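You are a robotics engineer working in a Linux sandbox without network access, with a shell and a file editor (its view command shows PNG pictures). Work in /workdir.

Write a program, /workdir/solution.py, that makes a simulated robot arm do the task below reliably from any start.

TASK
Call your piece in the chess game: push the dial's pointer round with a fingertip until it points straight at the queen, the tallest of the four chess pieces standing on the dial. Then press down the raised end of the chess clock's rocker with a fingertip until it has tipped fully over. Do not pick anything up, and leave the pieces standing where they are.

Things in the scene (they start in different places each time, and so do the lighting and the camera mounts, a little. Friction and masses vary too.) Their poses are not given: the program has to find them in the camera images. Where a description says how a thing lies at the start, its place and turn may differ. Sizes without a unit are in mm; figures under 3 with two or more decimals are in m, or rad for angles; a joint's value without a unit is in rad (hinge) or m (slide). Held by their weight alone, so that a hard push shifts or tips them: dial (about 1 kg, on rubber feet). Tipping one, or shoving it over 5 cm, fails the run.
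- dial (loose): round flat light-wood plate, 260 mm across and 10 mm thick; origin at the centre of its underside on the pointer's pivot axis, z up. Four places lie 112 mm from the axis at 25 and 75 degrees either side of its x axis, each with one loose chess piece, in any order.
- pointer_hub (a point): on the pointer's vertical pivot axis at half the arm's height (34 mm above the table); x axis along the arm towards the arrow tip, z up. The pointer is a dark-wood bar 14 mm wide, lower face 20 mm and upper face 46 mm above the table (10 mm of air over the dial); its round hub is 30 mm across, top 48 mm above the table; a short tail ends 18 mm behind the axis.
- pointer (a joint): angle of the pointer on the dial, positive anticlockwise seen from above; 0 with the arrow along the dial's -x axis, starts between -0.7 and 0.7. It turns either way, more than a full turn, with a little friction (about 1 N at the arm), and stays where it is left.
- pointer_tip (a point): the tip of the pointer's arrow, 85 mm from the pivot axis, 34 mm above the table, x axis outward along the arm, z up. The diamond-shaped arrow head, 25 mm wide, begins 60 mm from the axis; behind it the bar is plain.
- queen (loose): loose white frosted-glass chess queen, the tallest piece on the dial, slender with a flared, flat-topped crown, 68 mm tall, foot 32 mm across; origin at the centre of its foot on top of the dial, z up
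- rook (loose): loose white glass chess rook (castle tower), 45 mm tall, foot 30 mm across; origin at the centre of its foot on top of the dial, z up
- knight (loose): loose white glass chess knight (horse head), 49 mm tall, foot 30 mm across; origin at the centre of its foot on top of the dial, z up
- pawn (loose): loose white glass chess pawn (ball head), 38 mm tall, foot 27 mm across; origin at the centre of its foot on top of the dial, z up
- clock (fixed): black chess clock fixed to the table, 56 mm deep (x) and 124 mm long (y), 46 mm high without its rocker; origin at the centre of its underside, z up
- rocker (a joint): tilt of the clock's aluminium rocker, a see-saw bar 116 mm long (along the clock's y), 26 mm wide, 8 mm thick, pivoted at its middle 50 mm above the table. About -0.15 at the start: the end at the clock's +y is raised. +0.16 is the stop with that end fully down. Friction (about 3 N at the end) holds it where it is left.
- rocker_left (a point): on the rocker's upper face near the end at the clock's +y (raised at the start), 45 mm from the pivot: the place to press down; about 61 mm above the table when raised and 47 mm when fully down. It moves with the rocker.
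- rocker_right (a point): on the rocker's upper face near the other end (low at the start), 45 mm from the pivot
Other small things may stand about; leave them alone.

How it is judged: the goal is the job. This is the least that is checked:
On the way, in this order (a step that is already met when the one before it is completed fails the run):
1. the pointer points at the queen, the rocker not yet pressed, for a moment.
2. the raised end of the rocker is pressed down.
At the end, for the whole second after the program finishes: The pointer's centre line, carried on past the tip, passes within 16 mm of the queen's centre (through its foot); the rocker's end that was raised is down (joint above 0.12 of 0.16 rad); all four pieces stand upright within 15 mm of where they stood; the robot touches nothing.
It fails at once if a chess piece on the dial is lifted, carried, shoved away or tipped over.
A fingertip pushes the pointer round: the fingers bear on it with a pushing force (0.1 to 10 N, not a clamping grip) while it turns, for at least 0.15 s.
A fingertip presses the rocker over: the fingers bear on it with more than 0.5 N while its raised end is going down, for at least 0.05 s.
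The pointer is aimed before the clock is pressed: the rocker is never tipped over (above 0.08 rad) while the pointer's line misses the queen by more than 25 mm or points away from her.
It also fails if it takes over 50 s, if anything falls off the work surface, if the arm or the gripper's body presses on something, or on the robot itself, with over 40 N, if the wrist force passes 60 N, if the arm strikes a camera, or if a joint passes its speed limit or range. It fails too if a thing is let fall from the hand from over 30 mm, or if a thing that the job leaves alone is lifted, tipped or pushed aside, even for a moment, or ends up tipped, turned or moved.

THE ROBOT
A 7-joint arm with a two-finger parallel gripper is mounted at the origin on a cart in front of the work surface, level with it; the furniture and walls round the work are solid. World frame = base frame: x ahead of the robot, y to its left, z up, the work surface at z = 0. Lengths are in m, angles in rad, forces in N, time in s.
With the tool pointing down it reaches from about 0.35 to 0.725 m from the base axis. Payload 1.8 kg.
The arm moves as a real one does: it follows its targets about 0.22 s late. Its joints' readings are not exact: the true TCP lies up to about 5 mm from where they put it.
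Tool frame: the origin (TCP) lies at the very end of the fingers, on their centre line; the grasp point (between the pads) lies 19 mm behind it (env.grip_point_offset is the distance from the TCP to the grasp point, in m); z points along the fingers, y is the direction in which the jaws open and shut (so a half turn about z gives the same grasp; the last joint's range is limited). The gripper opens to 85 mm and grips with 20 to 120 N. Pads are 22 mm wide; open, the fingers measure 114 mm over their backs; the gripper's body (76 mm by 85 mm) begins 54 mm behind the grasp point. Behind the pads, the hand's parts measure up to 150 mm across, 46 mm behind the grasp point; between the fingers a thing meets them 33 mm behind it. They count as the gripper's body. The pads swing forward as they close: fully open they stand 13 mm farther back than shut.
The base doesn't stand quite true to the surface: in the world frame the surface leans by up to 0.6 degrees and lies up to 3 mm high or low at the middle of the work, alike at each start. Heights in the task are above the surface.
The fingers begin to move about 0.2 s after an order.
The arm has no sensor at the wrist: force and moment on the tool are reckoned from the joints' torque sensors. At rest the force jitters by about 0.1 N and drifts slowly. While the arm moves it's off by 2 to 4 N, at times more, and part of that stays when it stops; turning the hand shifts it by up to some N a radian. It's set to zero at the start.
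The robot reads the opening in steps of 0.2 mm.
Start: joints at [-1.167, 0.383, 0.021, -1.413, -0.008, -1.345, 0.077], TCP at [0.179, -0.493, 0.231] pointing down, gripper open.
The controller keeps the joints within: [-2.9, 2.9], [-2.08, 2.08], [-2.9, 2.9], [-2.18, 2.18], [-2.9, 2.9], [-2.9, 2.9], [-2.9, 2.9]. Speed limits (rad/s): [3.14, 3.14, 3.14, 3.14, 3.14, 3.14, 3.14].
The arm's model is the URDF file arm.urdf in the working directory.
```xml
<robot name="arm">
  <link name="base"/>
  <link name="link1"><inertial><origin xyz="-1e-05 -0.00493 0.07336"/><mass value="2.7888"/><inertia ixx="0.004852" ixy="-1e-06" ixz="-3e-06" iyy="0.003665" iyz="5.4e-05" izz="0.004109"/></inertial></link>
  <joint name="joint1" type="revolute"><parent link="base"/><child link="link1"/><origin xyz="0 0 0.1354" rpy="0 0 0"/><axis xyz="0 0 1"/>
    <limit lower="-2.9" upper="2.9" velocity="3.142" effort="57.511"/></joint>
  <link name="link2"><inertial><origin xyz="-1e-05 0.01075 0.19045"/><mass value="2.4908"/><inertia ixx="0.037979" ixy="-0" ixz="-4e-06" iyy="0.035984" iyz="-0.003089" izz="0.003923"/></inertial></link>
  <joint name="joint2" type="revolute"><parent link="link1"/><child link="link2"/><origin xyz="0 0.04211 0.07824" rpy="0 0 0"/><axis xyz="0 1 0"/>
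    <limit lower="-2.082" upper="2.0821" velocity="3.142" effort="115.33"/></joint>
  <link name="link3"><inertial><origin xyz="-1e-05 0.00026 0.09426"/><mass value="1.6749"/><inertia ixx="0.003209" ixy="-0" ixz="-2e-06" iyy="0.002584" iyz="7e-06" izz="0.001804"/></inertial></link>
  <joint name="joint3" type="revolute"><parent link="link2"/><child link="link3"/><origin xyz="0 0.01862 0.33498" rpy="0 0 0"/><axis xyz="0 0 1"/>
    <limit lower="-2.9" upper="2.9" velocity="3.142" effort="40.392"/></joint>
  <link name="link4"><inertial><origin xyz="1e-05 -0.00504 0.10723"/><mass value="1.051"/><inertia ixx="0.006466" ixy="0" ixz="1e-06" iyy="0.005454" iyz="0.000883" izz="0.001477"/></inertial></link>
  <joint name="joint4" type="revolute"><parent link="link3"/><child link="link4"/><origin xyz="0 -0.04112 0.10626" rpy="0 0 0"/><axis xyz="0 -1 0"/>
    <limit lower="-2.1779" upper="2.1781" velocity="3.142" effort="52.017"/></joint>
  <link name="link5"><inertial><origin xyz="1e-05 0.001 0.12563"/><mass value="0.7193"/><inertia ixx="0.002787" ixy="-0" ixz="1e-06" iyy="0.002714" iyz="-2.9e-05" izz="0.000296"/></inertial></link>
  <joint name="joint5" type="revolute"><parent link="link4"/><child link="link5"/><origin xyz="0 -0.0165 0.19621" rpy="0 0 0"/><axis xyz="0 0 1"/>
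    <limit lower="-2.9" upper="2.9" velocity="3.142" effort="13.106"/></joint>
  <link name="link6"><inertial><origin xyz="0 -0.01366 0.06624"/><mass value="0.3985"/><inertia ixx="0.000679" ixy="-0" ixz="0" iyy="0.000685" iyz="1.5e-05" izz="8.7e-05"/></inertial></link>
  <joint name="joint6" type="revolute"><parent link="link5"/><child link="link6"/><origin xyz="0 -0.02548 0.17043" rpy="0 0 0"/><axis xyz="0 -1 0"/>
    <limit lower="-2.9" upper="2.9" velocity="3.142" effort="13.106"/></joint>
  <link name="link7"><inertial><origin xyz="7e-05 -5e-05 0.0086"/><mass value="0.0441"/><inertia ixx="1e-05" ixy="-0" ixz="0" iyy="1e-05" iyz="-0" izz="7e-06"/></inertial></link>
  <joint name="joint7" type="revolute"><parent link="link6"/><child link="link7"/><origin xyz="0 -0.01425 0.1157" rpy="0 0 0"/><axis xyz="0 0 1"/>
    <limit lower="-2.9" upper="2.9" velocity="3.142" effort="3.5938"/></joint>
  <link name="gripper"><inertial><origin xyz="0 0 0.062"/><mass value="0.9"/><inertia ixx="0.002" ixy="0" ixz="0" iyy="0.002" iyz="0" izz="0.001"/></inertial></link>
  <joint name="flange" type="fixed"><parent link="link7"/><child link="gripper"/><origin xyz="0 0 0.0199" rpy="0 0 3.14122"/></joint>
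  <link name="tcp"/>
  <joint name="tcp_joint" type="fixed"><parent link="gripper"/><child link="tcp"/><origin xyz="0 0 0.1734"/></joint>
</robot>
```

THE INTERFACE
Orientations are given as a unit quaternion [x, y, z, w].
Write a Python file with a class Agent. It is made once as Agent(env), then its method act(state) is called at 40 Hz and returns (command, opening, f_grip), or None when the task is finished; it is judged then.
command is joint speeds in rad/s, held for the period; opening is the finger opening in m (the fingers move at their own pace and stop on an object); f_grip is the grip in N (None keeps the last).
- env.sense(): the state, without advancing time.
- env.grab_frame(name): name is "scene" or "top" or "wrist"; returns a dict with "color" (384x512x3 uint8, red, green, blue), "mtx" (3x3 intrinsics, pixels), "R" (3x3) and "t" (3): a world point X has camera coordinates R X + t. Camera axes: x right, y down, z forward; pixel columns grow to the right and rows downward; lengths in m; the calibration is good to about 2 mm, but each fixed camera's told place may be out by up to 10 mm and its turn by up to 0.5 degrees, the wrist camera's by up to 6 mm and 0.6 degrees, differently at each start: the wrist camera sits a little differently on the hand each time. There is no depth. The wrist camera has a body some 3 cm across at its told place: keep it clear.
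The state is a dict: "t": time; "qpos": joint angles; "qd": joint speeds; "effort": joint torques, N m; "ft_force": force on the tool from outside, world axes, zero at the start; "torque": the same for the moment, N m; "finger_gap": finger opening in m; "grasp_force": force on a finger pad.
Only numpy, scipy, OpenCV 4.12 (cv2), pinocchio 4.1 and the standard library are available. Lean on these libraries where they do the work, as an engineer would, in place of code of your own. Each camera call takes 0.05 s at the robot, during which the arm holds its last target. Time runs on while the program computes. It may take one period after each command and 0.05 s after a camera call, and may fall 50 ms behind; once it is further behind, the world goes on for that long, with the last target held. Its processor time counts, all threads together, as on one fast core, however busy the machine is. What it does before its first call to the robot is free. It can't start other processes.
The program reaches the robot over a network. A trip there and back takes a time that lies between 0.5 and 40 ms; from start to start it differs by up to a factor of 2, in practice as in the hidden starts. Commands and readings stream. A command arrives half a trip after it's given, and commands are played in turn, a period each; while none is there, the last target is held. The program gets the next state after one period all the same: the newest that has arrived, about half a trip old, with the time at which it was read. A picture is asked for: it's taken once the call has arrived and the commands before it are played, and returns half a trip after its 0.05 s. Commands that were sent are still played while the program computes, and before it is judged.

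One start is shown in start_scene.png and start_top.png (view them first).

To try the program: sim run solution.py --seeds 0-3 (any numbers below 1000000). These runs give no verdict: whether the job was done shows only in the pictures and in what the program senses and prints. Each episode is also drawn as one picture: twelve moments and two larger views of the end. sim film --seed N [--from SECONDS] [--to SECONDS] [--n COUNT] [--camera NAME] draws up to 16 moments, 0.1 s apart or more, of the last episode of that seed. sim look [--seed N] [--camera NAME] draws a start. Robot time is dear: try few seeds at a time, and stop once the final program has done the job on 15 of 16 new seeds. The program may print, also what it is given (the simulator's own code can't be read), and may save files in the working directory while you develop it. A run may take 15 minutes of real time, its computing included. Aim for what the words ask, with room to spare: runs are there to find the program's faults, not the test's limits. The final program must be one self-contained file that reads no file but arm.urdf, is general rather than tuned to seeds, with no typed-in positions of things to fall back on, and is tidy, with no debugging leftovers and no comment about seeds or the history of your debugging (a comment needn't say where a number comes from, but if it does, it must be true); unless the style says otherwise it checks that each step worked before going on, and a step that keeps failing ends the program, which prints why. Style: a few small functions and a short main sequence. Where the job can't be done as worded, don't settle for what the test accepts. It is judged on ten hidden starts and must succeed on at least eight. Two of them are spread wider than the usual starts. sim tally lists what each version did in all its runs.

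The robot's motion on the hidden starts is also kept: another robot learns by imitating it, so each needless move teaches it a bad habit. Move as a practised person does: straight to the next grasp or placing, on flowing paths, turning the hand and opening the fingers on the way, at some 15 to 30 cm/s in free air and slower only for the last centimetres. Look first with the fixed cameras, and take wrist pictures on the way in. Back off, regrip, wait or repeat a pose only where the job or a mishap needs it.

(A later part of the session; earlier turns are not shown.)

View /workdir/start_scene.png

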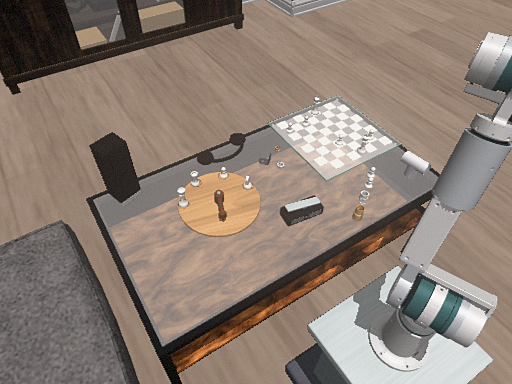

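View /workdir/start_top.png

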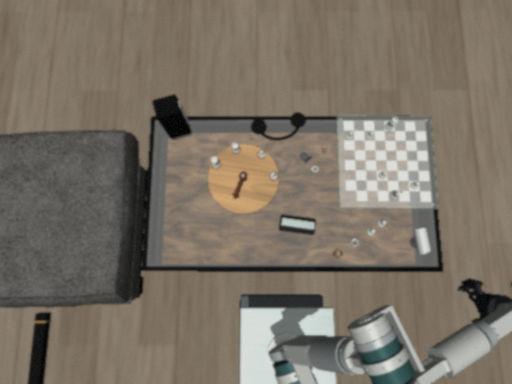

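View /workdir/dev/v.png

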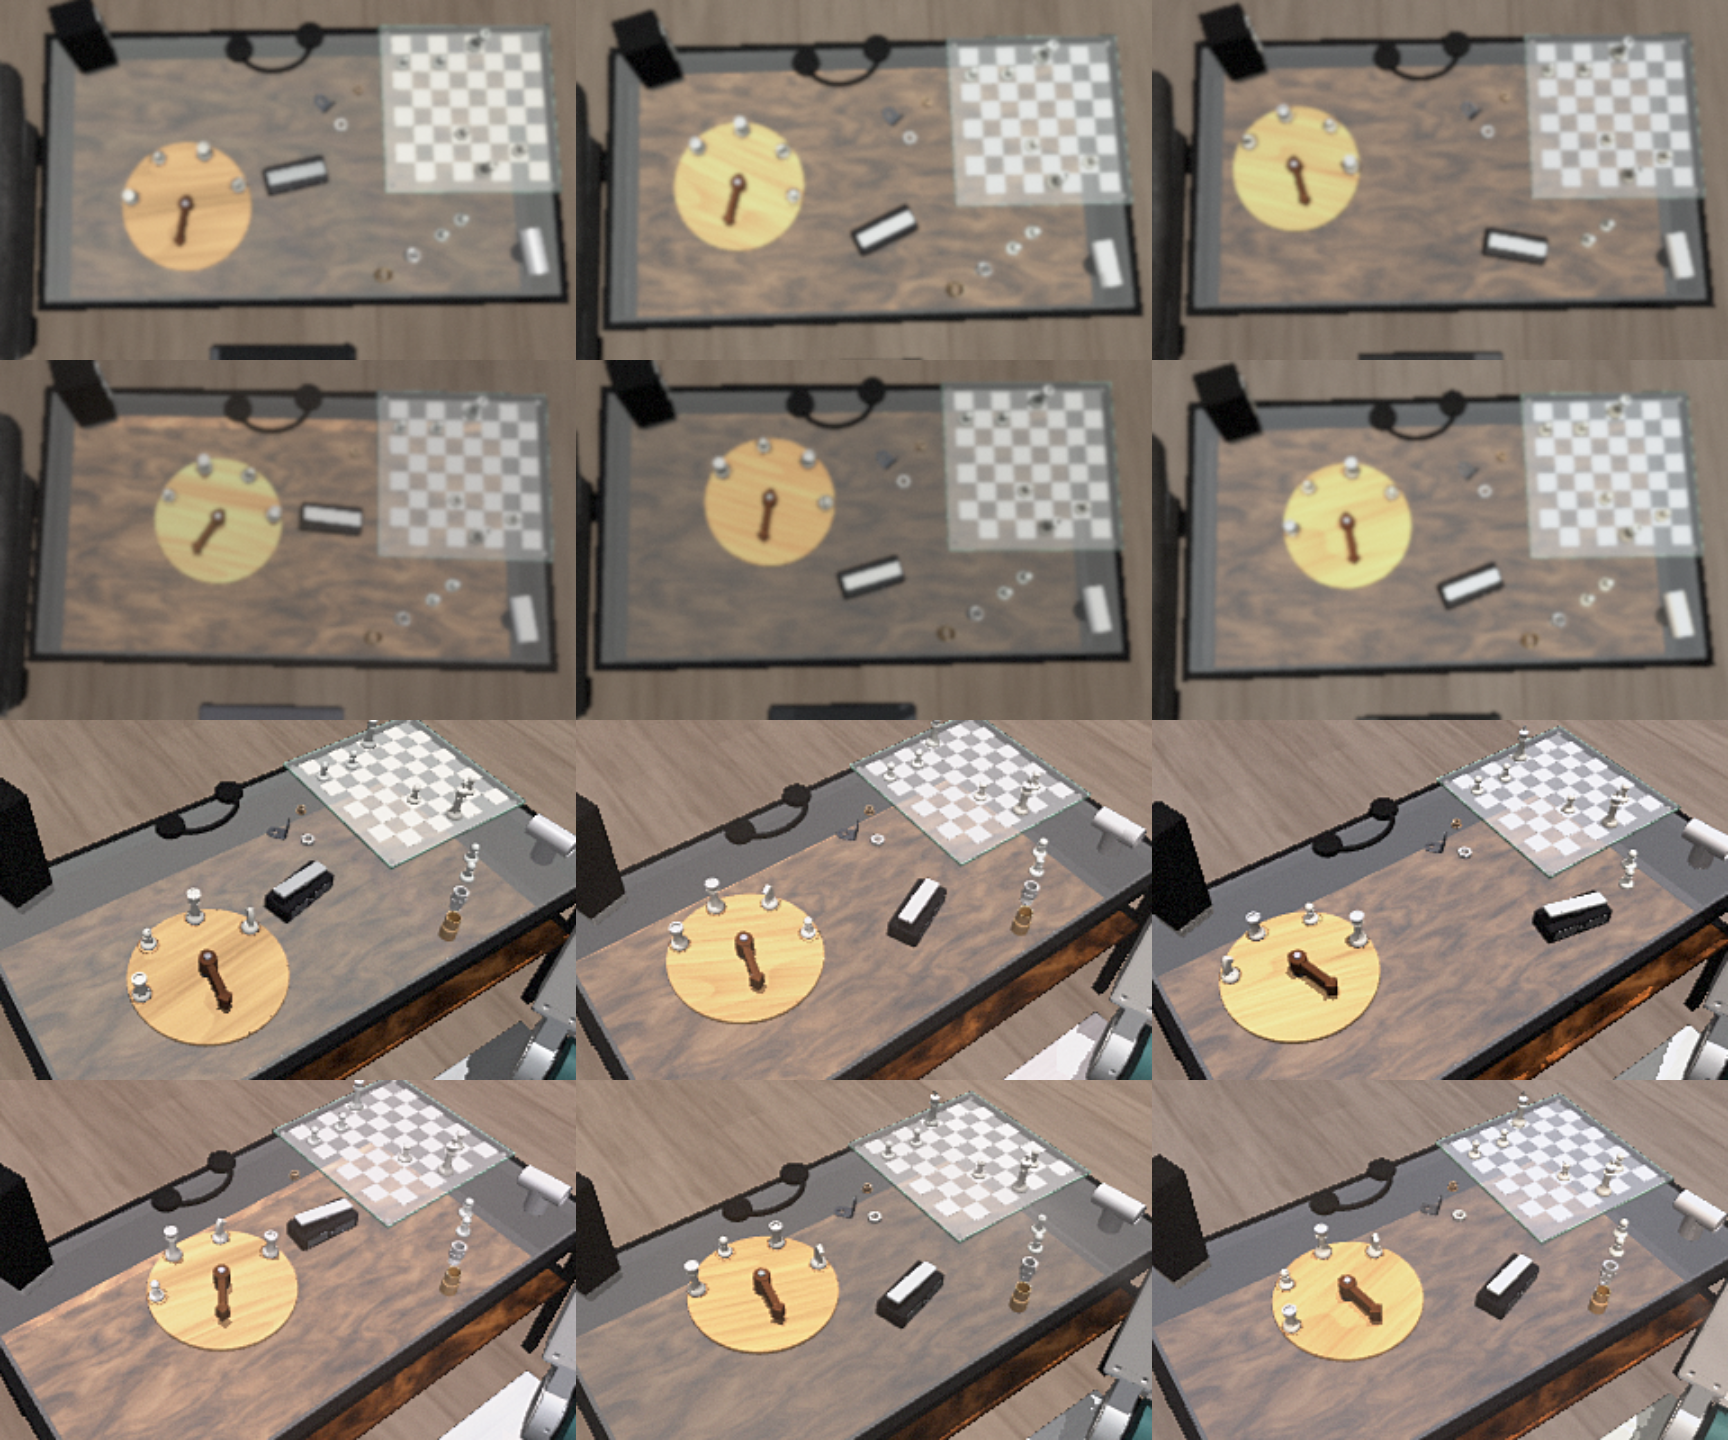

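```bash
cd /workdir; cat > dev/base.py <<'E'
import cv2, numpy as np, pinocchio as pin
from scipy.interpolate import BSpline
DT=0.025
def unit(a): return np.stack([np.cos(a),np.sin(a)],-1)
def project(f,p):
    c=(p@f['R'].T+f['t'])@f['mtx'].T
    return c[...,:2]/c[...,2:]
def sample(f,img,p):
    uv=project(f,p).astype(np.float32)
    return cv2.remap(img,uv,None,cv2.INTER_LINEAR,borderMode=cv2.BORDER_REPLICATE)
def at(xy,z): return np.concatenate([xy,np.broadcast_to(z,xy.shape[:-1])[...,None]],-1)
STEP=.004
GRID=np.stack(np.meshgrid(np.arange(.2,.95,STEP),np.arange(-.65,.65,STEP),indexing='ij'),-1)
def offs(h):
    a=np.arange(-h,h+1)*STEP
    return np.stack(np.meshgrid(a,a,indexing='ij'),-1)
def rough(top):
    c=top['color'].astype(np.float32)
    m=sample(top,c[...,0]-c[...,2],at(GRID,.01))
    r=np.linalg.norm(offs(38),axis=-1)
    s=cv2.matchTemplate(m,(r<.13).astype(np.float32),cv2.TM_CCOEFF_NORMED)
    i,j=np.unravel_index(s.argmax(),s.shape); dial=GRID[i+38,j+38]; sd=s.max()
    g=sample(top,np.sqrt(c.mean(-1)),at(GRID,.05)); best=(-1,)
    o=offs(18)
    for yaw in np.arange(-np.pi/2,np.pi/2,np.pi/24):
        x,y=abs(o@unit(yaw)),abs(o@unit(yaw+np.pi/2))
        body=(x<.028)&(y<.064); bar=(x<.013)&(y<.056)
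        k=(body&bar)*1.-(body&~bar)*1.
        s=cv2.matchTemplate(g,k.astype(np.float32),cv2.TM_CCOEFF_NORMED)
        if s.max()>best[0]:
            i,j=np.unravel_index(s.argmax(),s.shape); best=(s.max(),GRID[i+18,j+18],yaw)
    return dial,sd,best
class Arm:
    def __init__(s,q):
        s.m=pin.buildModelFromUrdf('arm.urdf'); s.d=s.m.createData(); s.f=s.m.getFrameId('tcp'); s.q=q.copy()
    def fk(s,q):
        pin.framesForwardKinematics(s.m,s.d,q); return s.d.oMf[s.f].copy()
    def pose(s,q=None):
        T=s.fk(s.q if q is None else q); return np.r_[T.translation,np.arctan2(T.rotation[1,0],T.rotation[0,0])]
    def step(s,p):
        T=s.fk(s.q); R=pin.rpy.rpyToMatrix(np.pi,0,p[3])
        e=np.r_[p[:3]-T.translation,np.clip(pin.log3(R@T.rotation.T),-.05,.05)]
        J=pin.computeFrameJacobian(s.m,s.d,s.q,s.f,pin.LOCAL_WORLD_ALIGNED)
        Ji=J.T@np.linalg.inv(J@J.T+1e-5*np.eye(6))
        n=np.zeros(7); n[2]=-s.q[2]*.03
        dq=Ji@e+n-Ji@J@n
        dq/=max(1,abs(dq).max()/(2.2*DT)); s.q+=dq
        return dq/DT
E
cat > dev/t1.py <<'E'
import sys,pickle,time; sys.path.insert(0,'dev')
from base import *
np.set_printoptions(precision=4,suppress=True)
for k in range(2):
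    st,fr=pickle.load(open(f'data/p{k:03d}.pkl','rb'))
    t=time.time();print(rough(fr['top']),time.time()-t)
a=Arm(st['qpos']); T=a.fk(a.q); print(T,a.pose())
w=fr['wrist']; print('cam in tool',T.rotation.T@(-w['R'].T@w['t']-T.translation), T.rotation.T@w['R'].T)
for i in range(2,8):
    f=dict(fr['top']); f['color']=cv2.imread(f'pics/look_{i}.png')[...,::-1]; print(rough(f))
im=[]
for k in range(2):
    st,fr=pickle.load(open(f'data/p{k:03d}.pkl','rb')); w=fr['wrist']
    I=cv2.resize(w['color'][200:384,100:512,::-1],None,fx=3,fy=3)
    I=(255*(I/255)**.6).astype(np.uint8)
    P=np.array([[x,y,-.013] for x in(-.011,.011) for y in (-.0427,.0427)])@T.rotation.T+T.translation
    for u in project(w,P): print(u); cv2.circle(I,(int((u[0]-100+.5)*3),int((u[1]-200+.5)*3)),3,(0,0,255),-1)
    im.append(I)
cv2.imwrite('dev/v.png',np.vstack(im))
E
python dev/t1.py
```

View /workdir/dev/v.png

```text
(array([0.476, 0.246]), np.float32(0.8646397), (np.float32(0.7971948), array([ 0.472, -0.026]), np.float64(0.26179938779915046))) 0.051151275634765625
(array([0.604, 0.266]), np.float32(0.8543783), (np.float32(0.78749186), array([ 0.516, -0.094]), np.float64(-0.1308996938995739))) 0.029161453247070312
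  R =
   0.349771    -0.93676   0.0118792
  -0.936833   -0.349712  0.00677915
-0.00219614     -0.0135   -0.999906
  p =  0.186118 -0.490099  0.229302
 [ 0.1861 -0.4901  0.2293 -1.2135]
cam in tool [ 0.0695 -0.0142 -0.1422] [[ 0.0011 -0.9621 -0.2726]
 [ 1.      0.0011 -0.0001]
 [ 0.0004 -0.2726  0.9621]]
(array([0.496, 0.214]), np.float32(0.8868926), (np.float32(0.812573), array([ 0.556, -0.002]), np.float64(0.26179938779915046)))
(array([0.536, 0.262]), np.float32(0.83735716), (np.float32(0.7995524), array([ 0.448, -0.026]), np.float64(0.39269908169872525)))
(array([0.572, 0.298]), np.float32(0.84584683), (np.float32(0.81602454), array([ 0.416, -0.13 ]), np.float64(-0.1308996938995739)))
(array([0.588, 0.15 ]), np.float32(0.76058275), (np.float32(0.79031235), array([ 0.588, -0.074]), np.float64(-0.1308996938995739)))
(array([0.628, 0.202]), np.float32(0.882692), (np.float32(0.8241263), array([0.472, 0.002]), np.float64(0.26179938779915046)))
(array([0.58 , 0.198]), np.float32(0.8783625), (np.float32(0.85007787), array([ 0.456, -0.046]), np.float64(0.39269908169872525)))
[190.9658 287.7394]
[372.9044 287.9493]
[188.415 244.562]
[378.1333 244.7793]
[190.9589 287.7439]
[372.903  287.9539]
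[188.4078 244.5654]
[378.132  244.7827]
```

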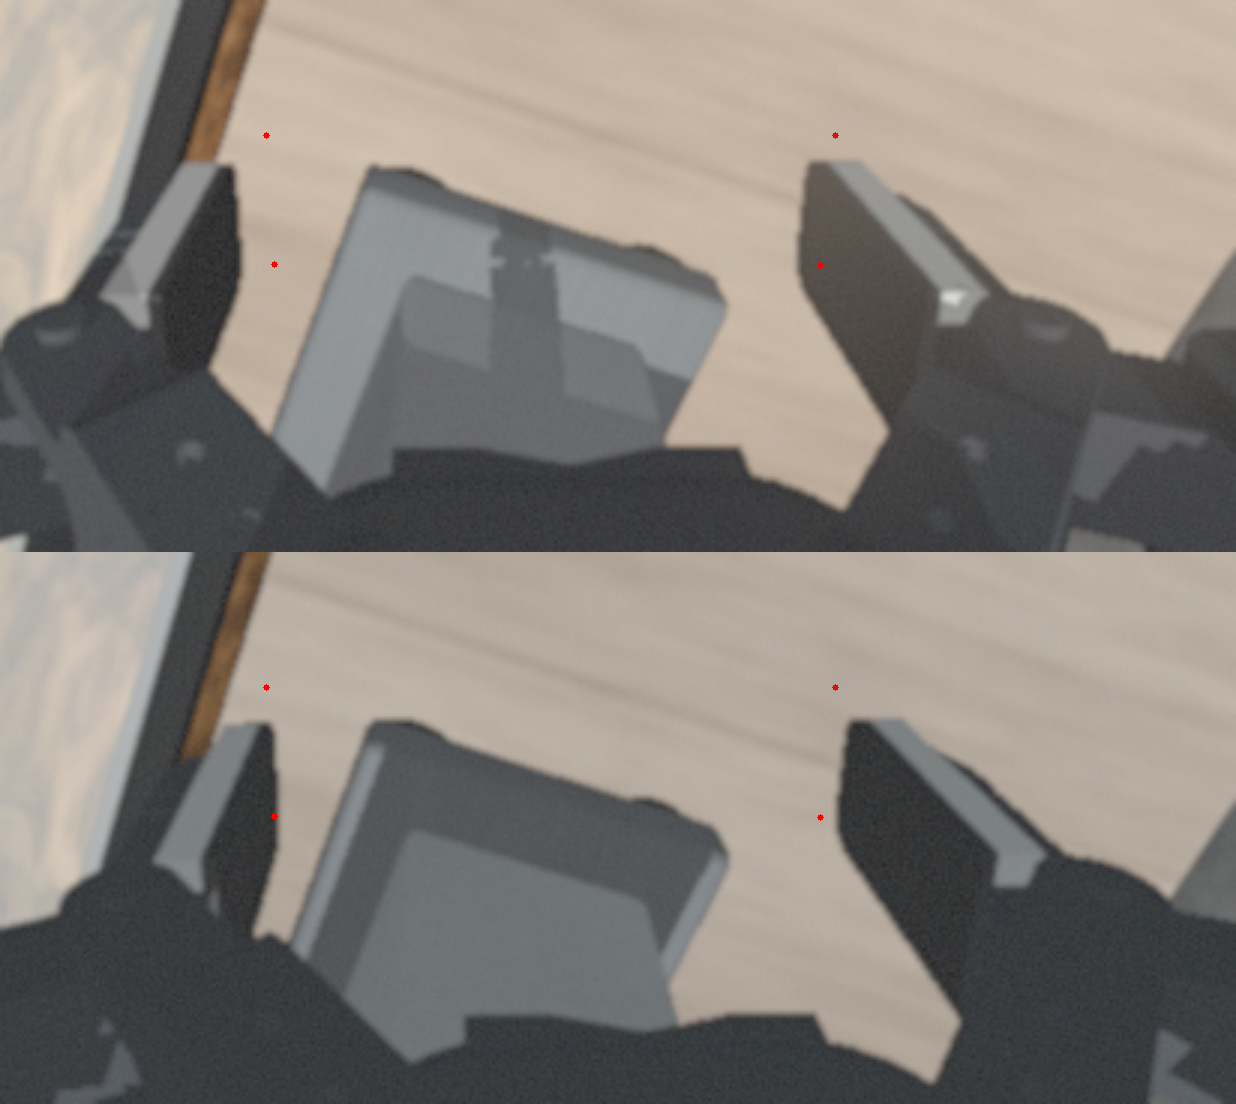

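```bash
cd /workdir; cat dev/base.py > dev/hover.py; cat >> dev/hover.py <<'E'
import pickle,os
class Agent:
    def __init__(s,env):
        s.env=env; s.st=env.sense(); s.arm=Arm(s.st['qpos']); s.g=s.main(); s.log=[]; s.pics=[]
    def snap(s,n,tag):
        s.pics.append((tag,s.env.grab_frame(n),s.st,s.env.sense()))
    def go(s,goal,v=.25,snapat=None):
        p0=s.arm.pose(); goal=np.array(goal); T=max(.6,1.5*np.linalg.norm(goal[:3]-p0[:3])/v,1.2*abs(goal[3]-p0[3])); n=int(T/DT)
        for i in range(1,n+1):
            u=i/n; u=u*u*(3-2*u)
            if snapat and i==int(n*snapat): s.snap('wrist','moving')
            yield s.arm.step(p0+u*(goal-p0))
    def wait(s,n):
        for i in range(n): yield np.zeros(7)
    def main(s):
        for n in('top','scene','wrist'): s.snap(n,n)
        dial,_,(_,clock,cy)=rough(s.pics[0][1])
        yield from s.go([*(clock-[.03,0]),.17,0],snapat=.8)
        yield from s.wait(16); s.snap('wrist','clock')
        yield from s.go([*(dial-[.045,0]),.17,.3],snapat=.7)
        yield from s.wait(16); s.snap('wrist','dial')
        yield from s.go([*(dial-[.045,0]),.10,.3])
        yield from s.wait(16); s.snap('wrist','dial_low');s.snap('scene','scene2')
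        pickle.dump((s.pics,s.log),open(f'data/h{len(os.listdir("data")):03d}.pkl','wb'))
    def act(s,st):
        s.st=st; c=next(s.g,None)
        if c is None: return None
        s.log.append((st,s.arm.q.copy()))
        return c,0.,20.
E
sim run dev/hover.py --seeds 2-4; ls data; python -c "
import cv2,pickle,numpy as np,glob
rows=[]
for f in sorted(glob.glob('data/h*')):
    P,L=pickle.load(open(f,'rb')); rows.append(np.hstack([P[i][1]['color'] for i in (4,5,6,7)]))
cv2.imwrite('dev/v.png',np.vstack(rows)[...,::-1])"
```

View /workdir/dev/v.png

```text
seed 2: ran (8.28 s)
  peaks (forces smoothed over 0.04 s; joint_speed as a share of its limit): {'wrist_N': 1.59, 'joint_speed': 0.14}
seed 3: ran (8.31 s)
  peaks (forces smoothed over 0.04 s; joint_speed as a share of its limit): {'wrist_N': 1.61, 'joint_speed': 0.15}
seed 4: ran (8.32 s)
  peaks (forces smoothed over 0.04 s; joint_speed as a share of its limit): {'wrist_N': 1.69, 'joint_speed': 0.15}
seed 2 drawn, picture: /workdir/pics/film_5_2.png
seed 3 drawn, picture: /workdir/pics/film_5_3.png
seed 4 drawn, picture: /workdir/pics/film_5_4.png
3 run
h002.pkl
h003.pkl
h004.pkl
p000.pkl
p001.pkl
```

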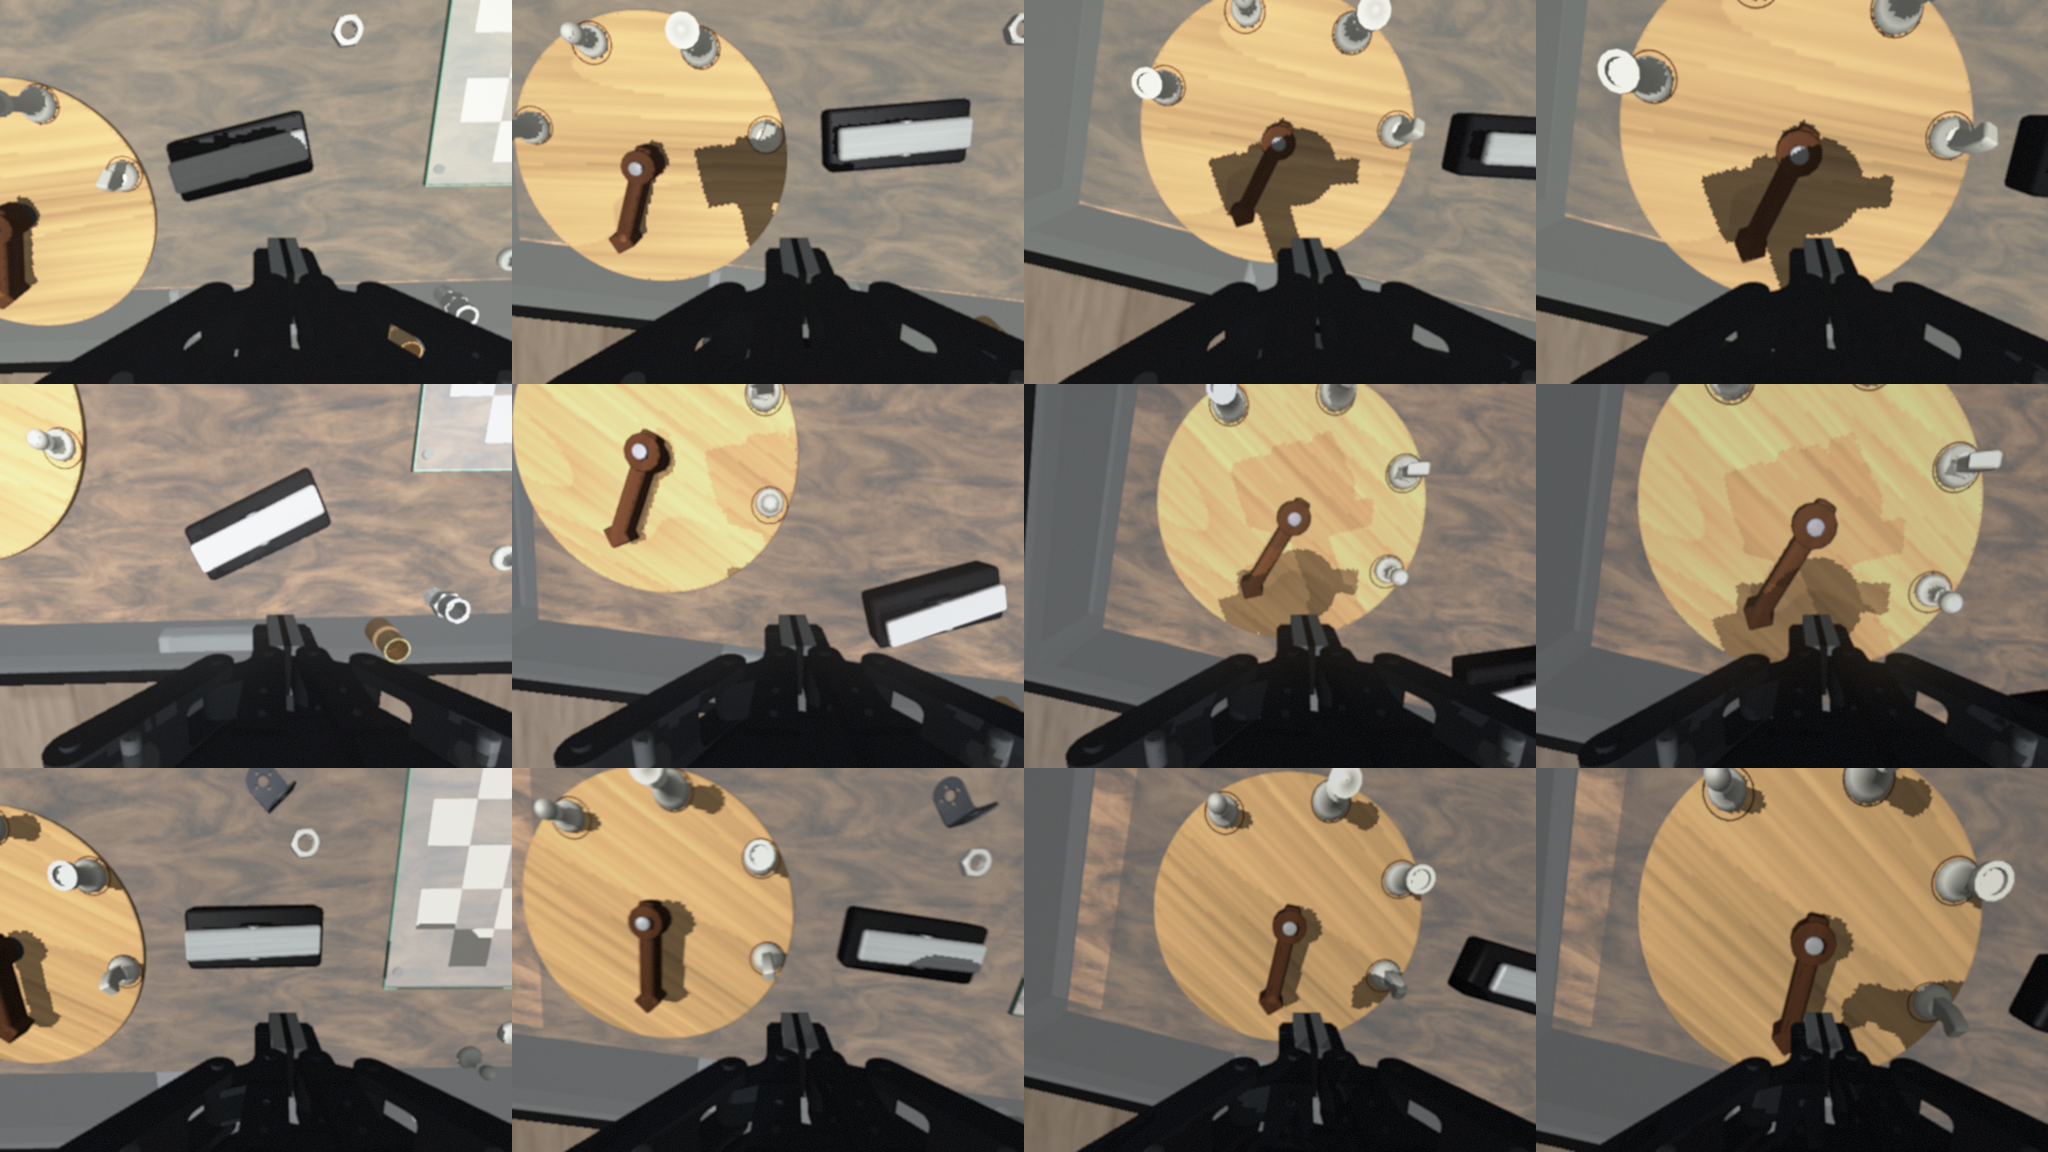

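```bash
cd /workdir; cat > dev/t2.py <<'E'
import sys,pickle,glob; sys.path.insert(0,'dev')
from base import *
np.set_printoptions(precision=4,suppress=True,linewidth=160)
def feats(c):
    c=np.log(c.astype(np.float32)+8)
    g=lambda a,lo,hi: np.repeat(np.clip((a-lo)/(hi-lo)*255,0,255).astype(np.uint8)[...,None],3,-1)
    return [g(c[...,0]-c[...,2],-.2,1.2),g(c[...,0]-c[...,1],-.1,.7),g(c[...,1]-c[...,2],-.1,.8),g(c[...,1],2.5,5.6)]
rows=[]
for f in sorted(glob.glob('data/h*')):
    P,L=pickle.load(open(f,'rb'))
    if f.endswith(('2.pkl','3.pkl')): rows.append(np.hstack(feats(P[7][1]['color'])))
    if f.endswith('2.pkl'): rows.append(np.hstack(feats(P[4][1]['color'])))
    if f.endswith('4.pkl'):
        c=cv2.resize(P[1][1]['color'][150:255,150:290],(512,384),interpolation=cv2.INTER_CUBIC); rows.append(np.hstack([c[...,::-1]]+feats(c)[:3]))
    a=Arm(L[0][0]['qpos'])
    for tag,fr,s0,s1 in P:
        if tag in('moving','dial','wrist'):
            C=-fr['R'].T@fr['t']; o=np.array([.0695,-.0142,-.1422])
            print(tag,round(s0['t'],3),round(s1['t'],3),C-a.fk(s0['qpos']).act(o),C-a.fk(s1['qpos']).act(o))
for st,q in L[::8]: print(round(st['t'],3),a.pose(q),a.pose(st['qpos'])-a.pose(q),st['ft_force'].round(1),round(st['finger_gap'],4))
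cv2.imwrite('dev/v.png',np.vstack(rows))
E
python dev/t2.py
```

View /workdir/dev/v.png

```text
wrist 0.0 0.15 [-0. -0.  0.] [-0. -0. -0.]
moving 2.85 2.908 [ 0.0009  0.0016 -0.0002] [-0.0054 -0.0094  0.001 ]
moving 4.983 5.033 [ 0. -0.  0.] [ 0.0041 -0.0131 -0.    ]
dial 5.883 5.933 [-0. -0. -0.] [-0.0001  0.     -0.    ]
wrist 0.0 0.158 [-0. -0.  0.] [-0. -0. -0.]
moving 2.533 2.583 [-0. -0. -0.] [-0.0045 -0.0106  0.0011]
moving 4.883 4.933 [ 0. -0. -0.] [-0.0033 -0.0123  0.    ]
dial 5.883 5.942 [ 0. -0. -0.] [-0.0004  0.0005 -0.    ]
wrist 0.0 0.15 [-0. -0.  0.] [-0. -0.  0.]
moving 2.775 2.825 [-0. -0.  0.] [-0.0063 -0.009   0.001 ]
moving 4.933 4.983 [-0. -0.  0.] [ 0.002  -0.0136  0.    ]
dial 5.858 5.908 [-0. -0. -0.] [-0.     -0.0002 -0.0001]
0.0 [ 0.1862 -0.49    0.2293 -1.2132] [-0.0001 -0.0001 -0.     -0.0002] [0. 0. 0.] 0.0854
0.35 [ 0.1907 -0.4844  0.2285 -1.1975] [-0.0069 -0.0068  0.0019 -0.0179] [ 0.4 -0.  -0.7] 0.0854
0.55 [ 0.2017 -0.4707  0.2266 -1.159 ] [-0.0194 -0.018   0.004  -0.0493] [-0.6 -1.2  0.4] 0.059
0.75 [ 0.2184 -0.45    0.2238 -1.1009] [-0.0254 -0.0261  0.0052 -0.0741] [ 0.6 -1.2 -0.2] 0.0282
0.95 [ 0.2397 -0.4235  0.2202 -1.0264] [-0.0295 -0.0331  0.0061 -0.0912] [-0.7 -1.3  0.2] 0.0002
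1.15 [ 0.2649 -0.3922  0.2159 -0.9386] [-0.0333 -0.0393  0.0069 -0.1063] [-1.  -2.8  1.5] 0.0
1.35 [ 0.293  -0.3573  0.2111 -0.8407] [-0.0363 -0.0444  0.0075 -0.1187] [-0.7 -0.8  0.4] 0.0
1.55 [ 0.323  -0.32    0.206  -0.7359] [-0.0383 -0.0482  0.008  -0.1263] [ 0.1 -1.8 -0.2] 0.0
1.75 [ 0.3541 -0.2813  0.2007 -0.6272] [-0.0391 -0.0506  0.0083 -0.1314] [-1.3 -1.8 -1.1] 0.0
1.95 [ 0.3855 -0.2424  0.1953 -0.5181] [-0.039  -0.0517  0.0084 -0.1329] [-0.6 -0.1 -0.6] 0.0
2.15 [ 0.416  -0.2045  0.1901 -0.4114] [-0.0378 -0.0515  0.0103 -0.1306] [-1.  -1.1  0.2] 0.0
2.35 [ 0.4449 -0.1686  0.1852 -0.3106] [-0.0381 -0.0485  0.0083 -0.1247] [-1.  -0.2  0.6] 0.0
2.55 [ 0.4713 -0.1358  0.1807 -0.2186] [-0.0355 -0.0455  0.0076 -0.1149] [-0.9  0.2 -1.5] 0.0
2.75 [ 0.4942 -0.1074  0.1768 -0.1387] [-0.0309 -0.0411  0.007  -0.1029] [0.8 0.2 0.7] 0.0
3.0 [ 0.5128 -0.0844  0.1736 -0.0741] [-0.0214 -0.029   0.0058 -0.0735] [-0.1  0.3 -0.7] 0.0
3.2 [ 0.526  -0.0679  0.1714 -0.0279] [-0.0169 -0.0288  0.0048 -0.0655] [-0.2 -0.9  0.2] 0.0
3.4 [ 0.5331 -0.0591  0.1702 -0.0032] [-0.0097 -0.0195  0.0034 -0.0419] [ 1.4 -0.2  0.3] 0.0
3.6 [ 0.534 -0.058  0.17   0.   ] [-0.0023 -0.0084  0.0022 -0.0132] [ 0.7 -0.5  1.2] 0.0
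3.8 [ 0.534 -0.058  0.17   0.   ] [-0.0003 -0.0085  0.002  -0.0087] [ 0.3 -0.7  1.4] 0.0
4.058 [ 0.5336 -0.0546  0.17    0.0042] [ 0.0003 -0.0139  0.0019 -0.0153] [ 0.9 -0.6  1.3] 0.0
4.258 [ 0.5309 -0.0306  0.17    0.0343] [ 0.0029 -0.0324  0.0019 -0.039 ] [ 1.1 -1.3  1.6] 0.0
4.458 [0.5263 0.0099 0.17   0.0849] [ 0.0062 -0.0539  0.0013 -0.0647] [ 2.  -0.7  1.9] 0.0
4.658 [0.5208 0.0588 0.17   0.1461] [ 0.0089 -0.06    0.0013 -0.0725] [ 0.5 -0.7  0.7] 0.0
4.858 [0.5153 0.1083 0.17   0.2078] [ 0.0102 -0.0621  0.0014 -0.0767] [ 1.1 -0.5 -0.2] 0.0
5.108 [0.5106 0.1502 0.17   0.2603] [ 0.0064 -0.0434  0.0013 -0.055 ] [ 0.8  0.9 -0.6] 0.0
5.308 [0.5076 0.1768 0.17   0.2935] [ 0.0044 -0.0385  0.0019 -0.0463] [-0.4 -0.1 -0.2] 0.0
5.508 [0.507 0.182 0.17  0.3  ] [ 0.0025 -0.0135  0.002  -0.0125] [-1.4 -0.2  0.3] 0.0
5.708 [0.507 0.182 0.17  0.3  ] [ 0.0036 -0.008   0.002  -0.0079] [-1.4  0.8  0.7] 0.0
5.958 [0.507  0.182  0.1667 0.3   ] [ 0.0043 -0.0088  0.0051 -0.0106] [-1.4  0.9  1.2] 0.0
6.158 [0.507  0.182  0.1373 0.3   ] [ 0.0048 -0.0074  0.0312 -0.0089] [-0.8  1.1  2.5] 0.0
6.358 [0.507  0.182  0.1056 0.3   ] [ 0.0053 -0.0058  0.0376 -0.007 ] [ 0.2 -0.2  0.5] 0.0
6.558 [0.507 0.182 0.1   0.3  ] [ 0.0049 -0.0057  0.0154 -0.0059] [-1.  -0.1  0. ] 0.0
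6.758 [0.507 0.182 0.1   0.3  ] [ 0.0043 -0.0061  0.0048 -0.0051] [-0.3  0.6  0.2] 0.0
```

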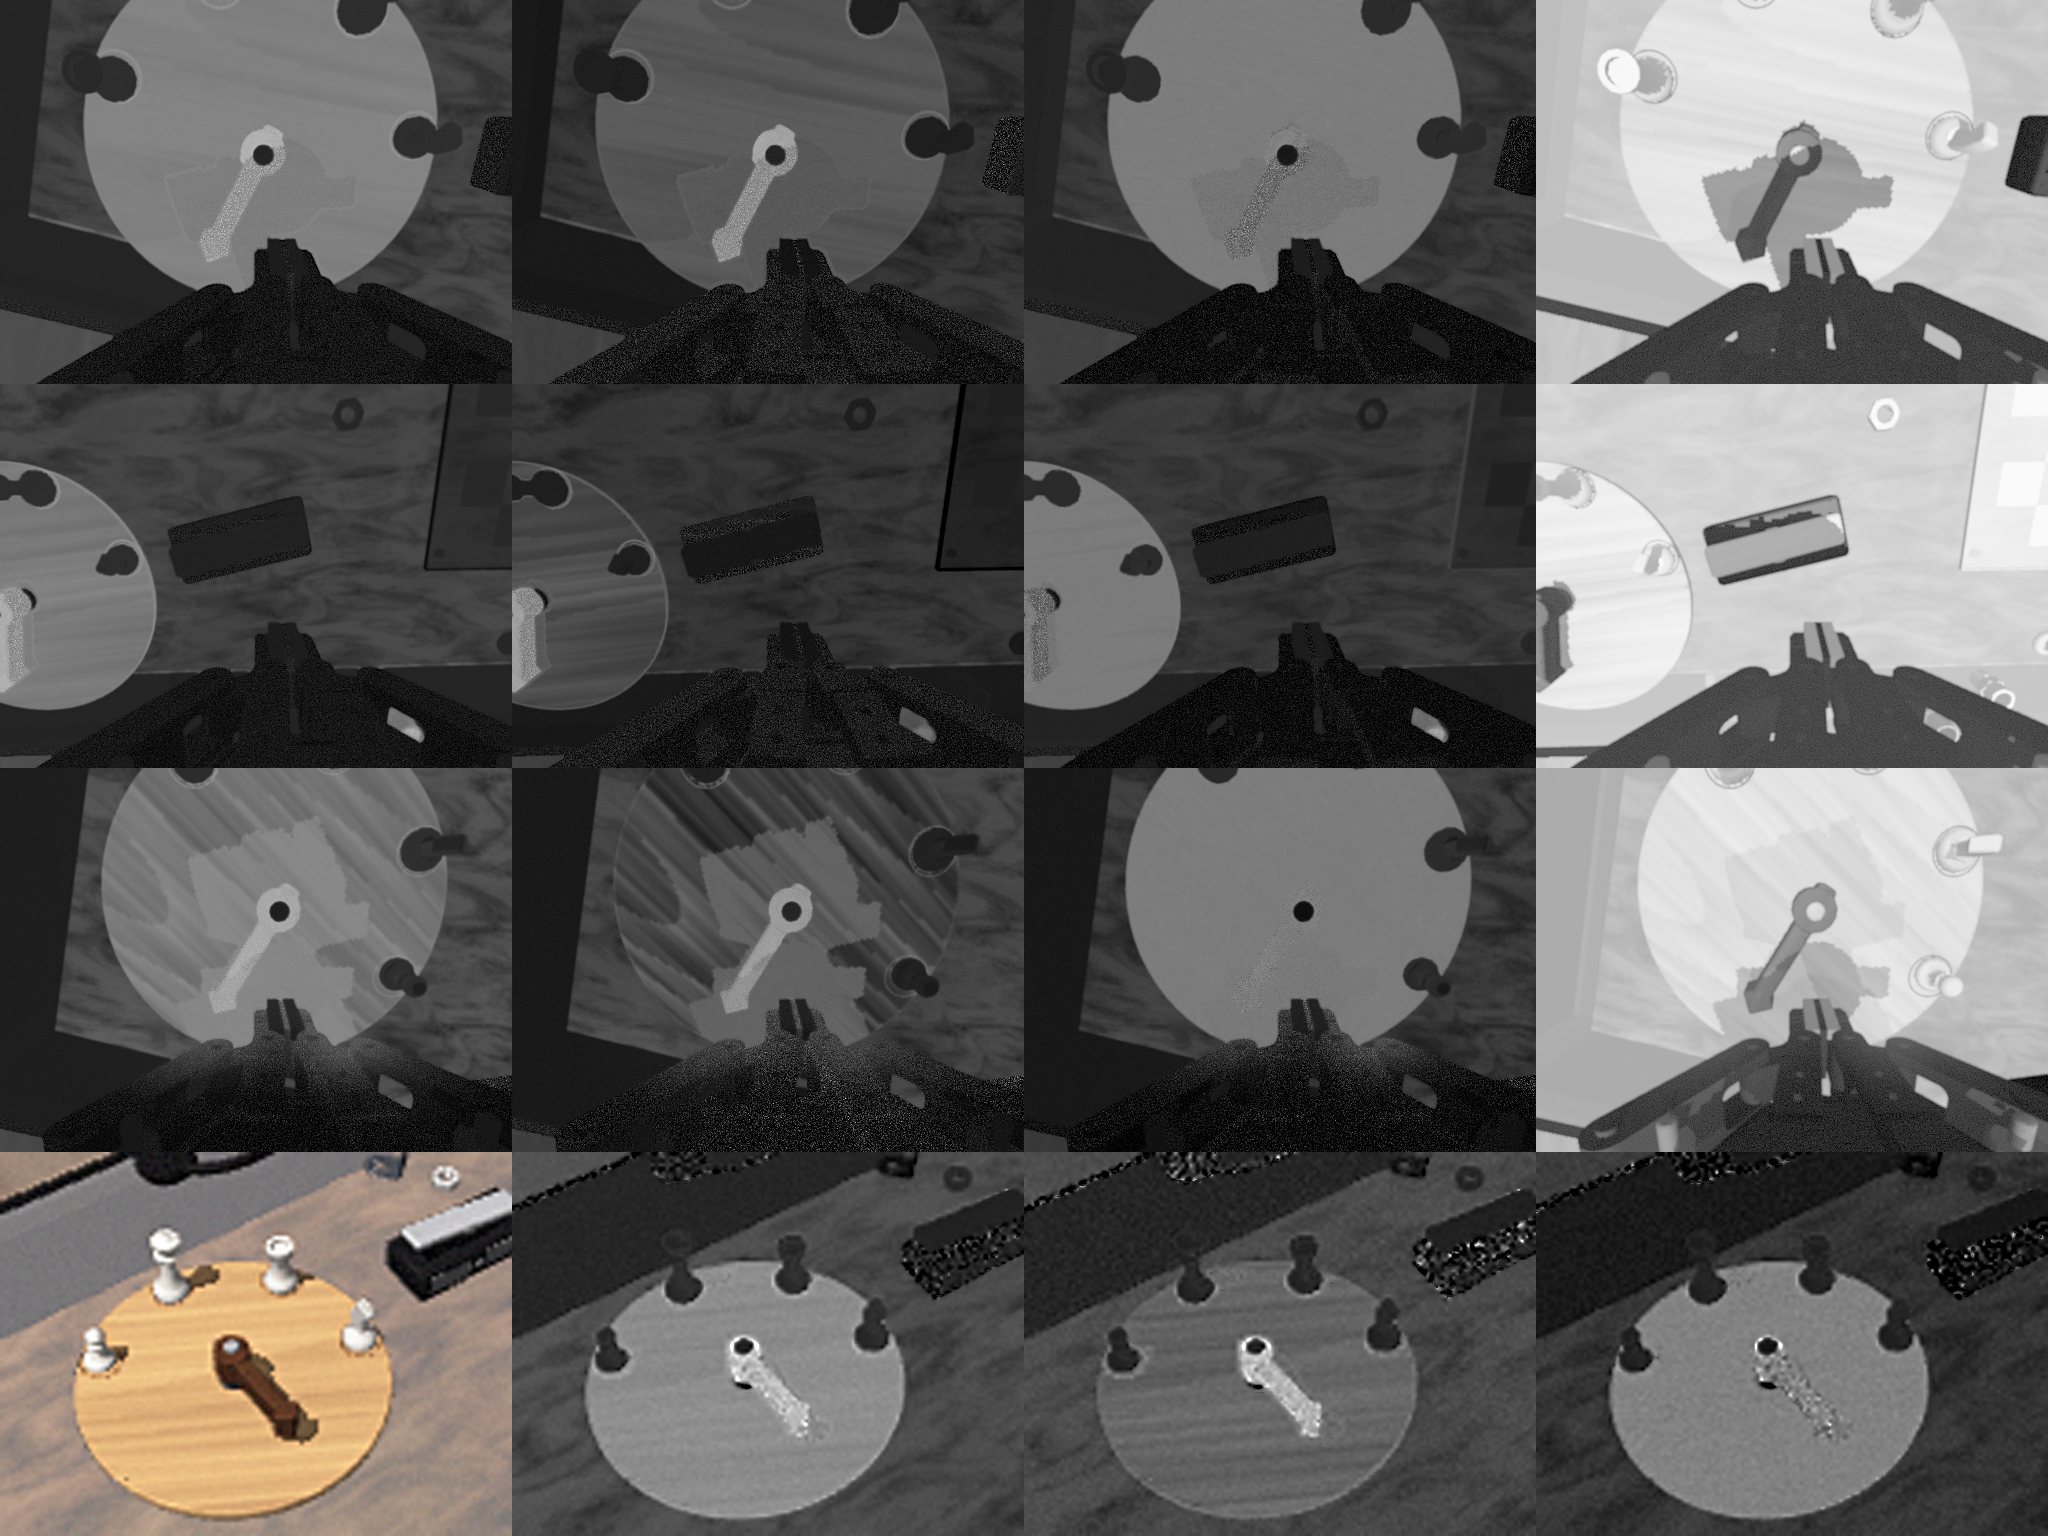

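```bash
cd /workdir; cat > dev/t3.py <<'E'
import sys,pickle,glob; sys.path.insert(0,'dev')
from base import *
np.set_printoptions(precision=4,suppress=True,linewidth=160)
def plot(series,name,W=1500,H=200):
    out=[]
    for lab,t,ys in series:
        I=np.full((H,W,3),255,np.uint8); lo=min(np.min(y) for y in ys); hi=max(np.max(y) for y in ys)+1e-9
        X=lambda t_:((t_-t[0])/(t[-1]-t[0])*(W-1)); Y=lambda y:(H-10-(y-lo)/(hi-lo)*(H-20))
        for s in np.arange(np.ceil(t[0]*2)/2,t[-1],.5): cv2.line(I,(int(X(s)),0),(int(X(s)),H),(225,)*3); cv2.putText(I,f'{s:g}',(int(X(s)),H-2),0,.35,(0,0,0))
        if lo<0<hi: cv2.line(I,(0,int(Y(0))),(W,int(Y(0))),(150,)*3)
        for y,c in zip(ys,[(0,0,255),(0,160,0),(255,0,0),(0,0,0)]): cv2.polylines(I,[np.c_[X(t),Y(y)].astype(np.int32)],False,c,1,cv2.LINE_AA)
        cv2.putText(I,f'{lab} [{lo:.4f},{hi:.4f}]',(5,15),0,.5,(0,0,0)); I[-1]=0; out.append(I)
    cv2.imwrite(name,np.vstack(out))
if __name__=='__main__':
  for f in sorted(glob.glob('data/h*')):
    P,L=pickle.load(open(f,'rb'))
    t=np.array([s['t'] for s,q in L]); Q=np.array([s['qpos'] for s,q in L]); C=np.array([q for s,q in L]); V=np.array([s['qd'] for s,q in L])
    for tag,fr,s0,s1 in P:
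        if tag in('clock','dial','dial_low'): i=np.searchsorted(t,s0['t']); print(tag,Q[i-1]-C[i-1])
  tt=np.arange(t[0],t[-1],.005)
  Cd=np.stack([np.interp(t-.22,t,C[:,j]) for j in range(7)],1)
  Vc=np.gradient(Cd,t,axis=0)
  plot([(f'j{j+1} err(red) vcmd/30 v/30',t,[Q[:,j]-Cd[:,j],Vc[:,j]/30,V[:,j]/30]) for j in range(7)],'dev/v.png')
E
python dev/t3.py
```

View /workdir/dev/v.png

```text
clock [-0.0076 -0.0007 -0.005   0.0029 -0.0145 -0.0026  0.0044]
dial [-0.0086 -0.0015 -0.0038  0.0022 -0.0127 -0.0025  0.0035]
dial_low [-0.0036 -0.0017 -0.0038  0.0062 -0.0125 -0.0064  0.0042]
clock [-0.0049 -0.0008 -0.0037  0.0028 -0.0135 -0.0027  0.0043]
dial [-0.0055 -0.0013 -0.0033  0.0019 -0.013  -0.0015  0.0051]
dial_low [-0.0054 -0.0015 -0.0037  0.006  -0.0131 -0.0057  0.0042]
clock [-0.0057 -0.0007 -0.0039  0.0029 -0.013  -0.0026  0.0045]
dial [-0.0085 -0.0008 -0.0042  0.0026 -0.0133 -0.0018  0.0037]
dial_low [-0.0034 -0.0015 -0.004   0.006  -0.0126 -0.0056  0.0042]
```

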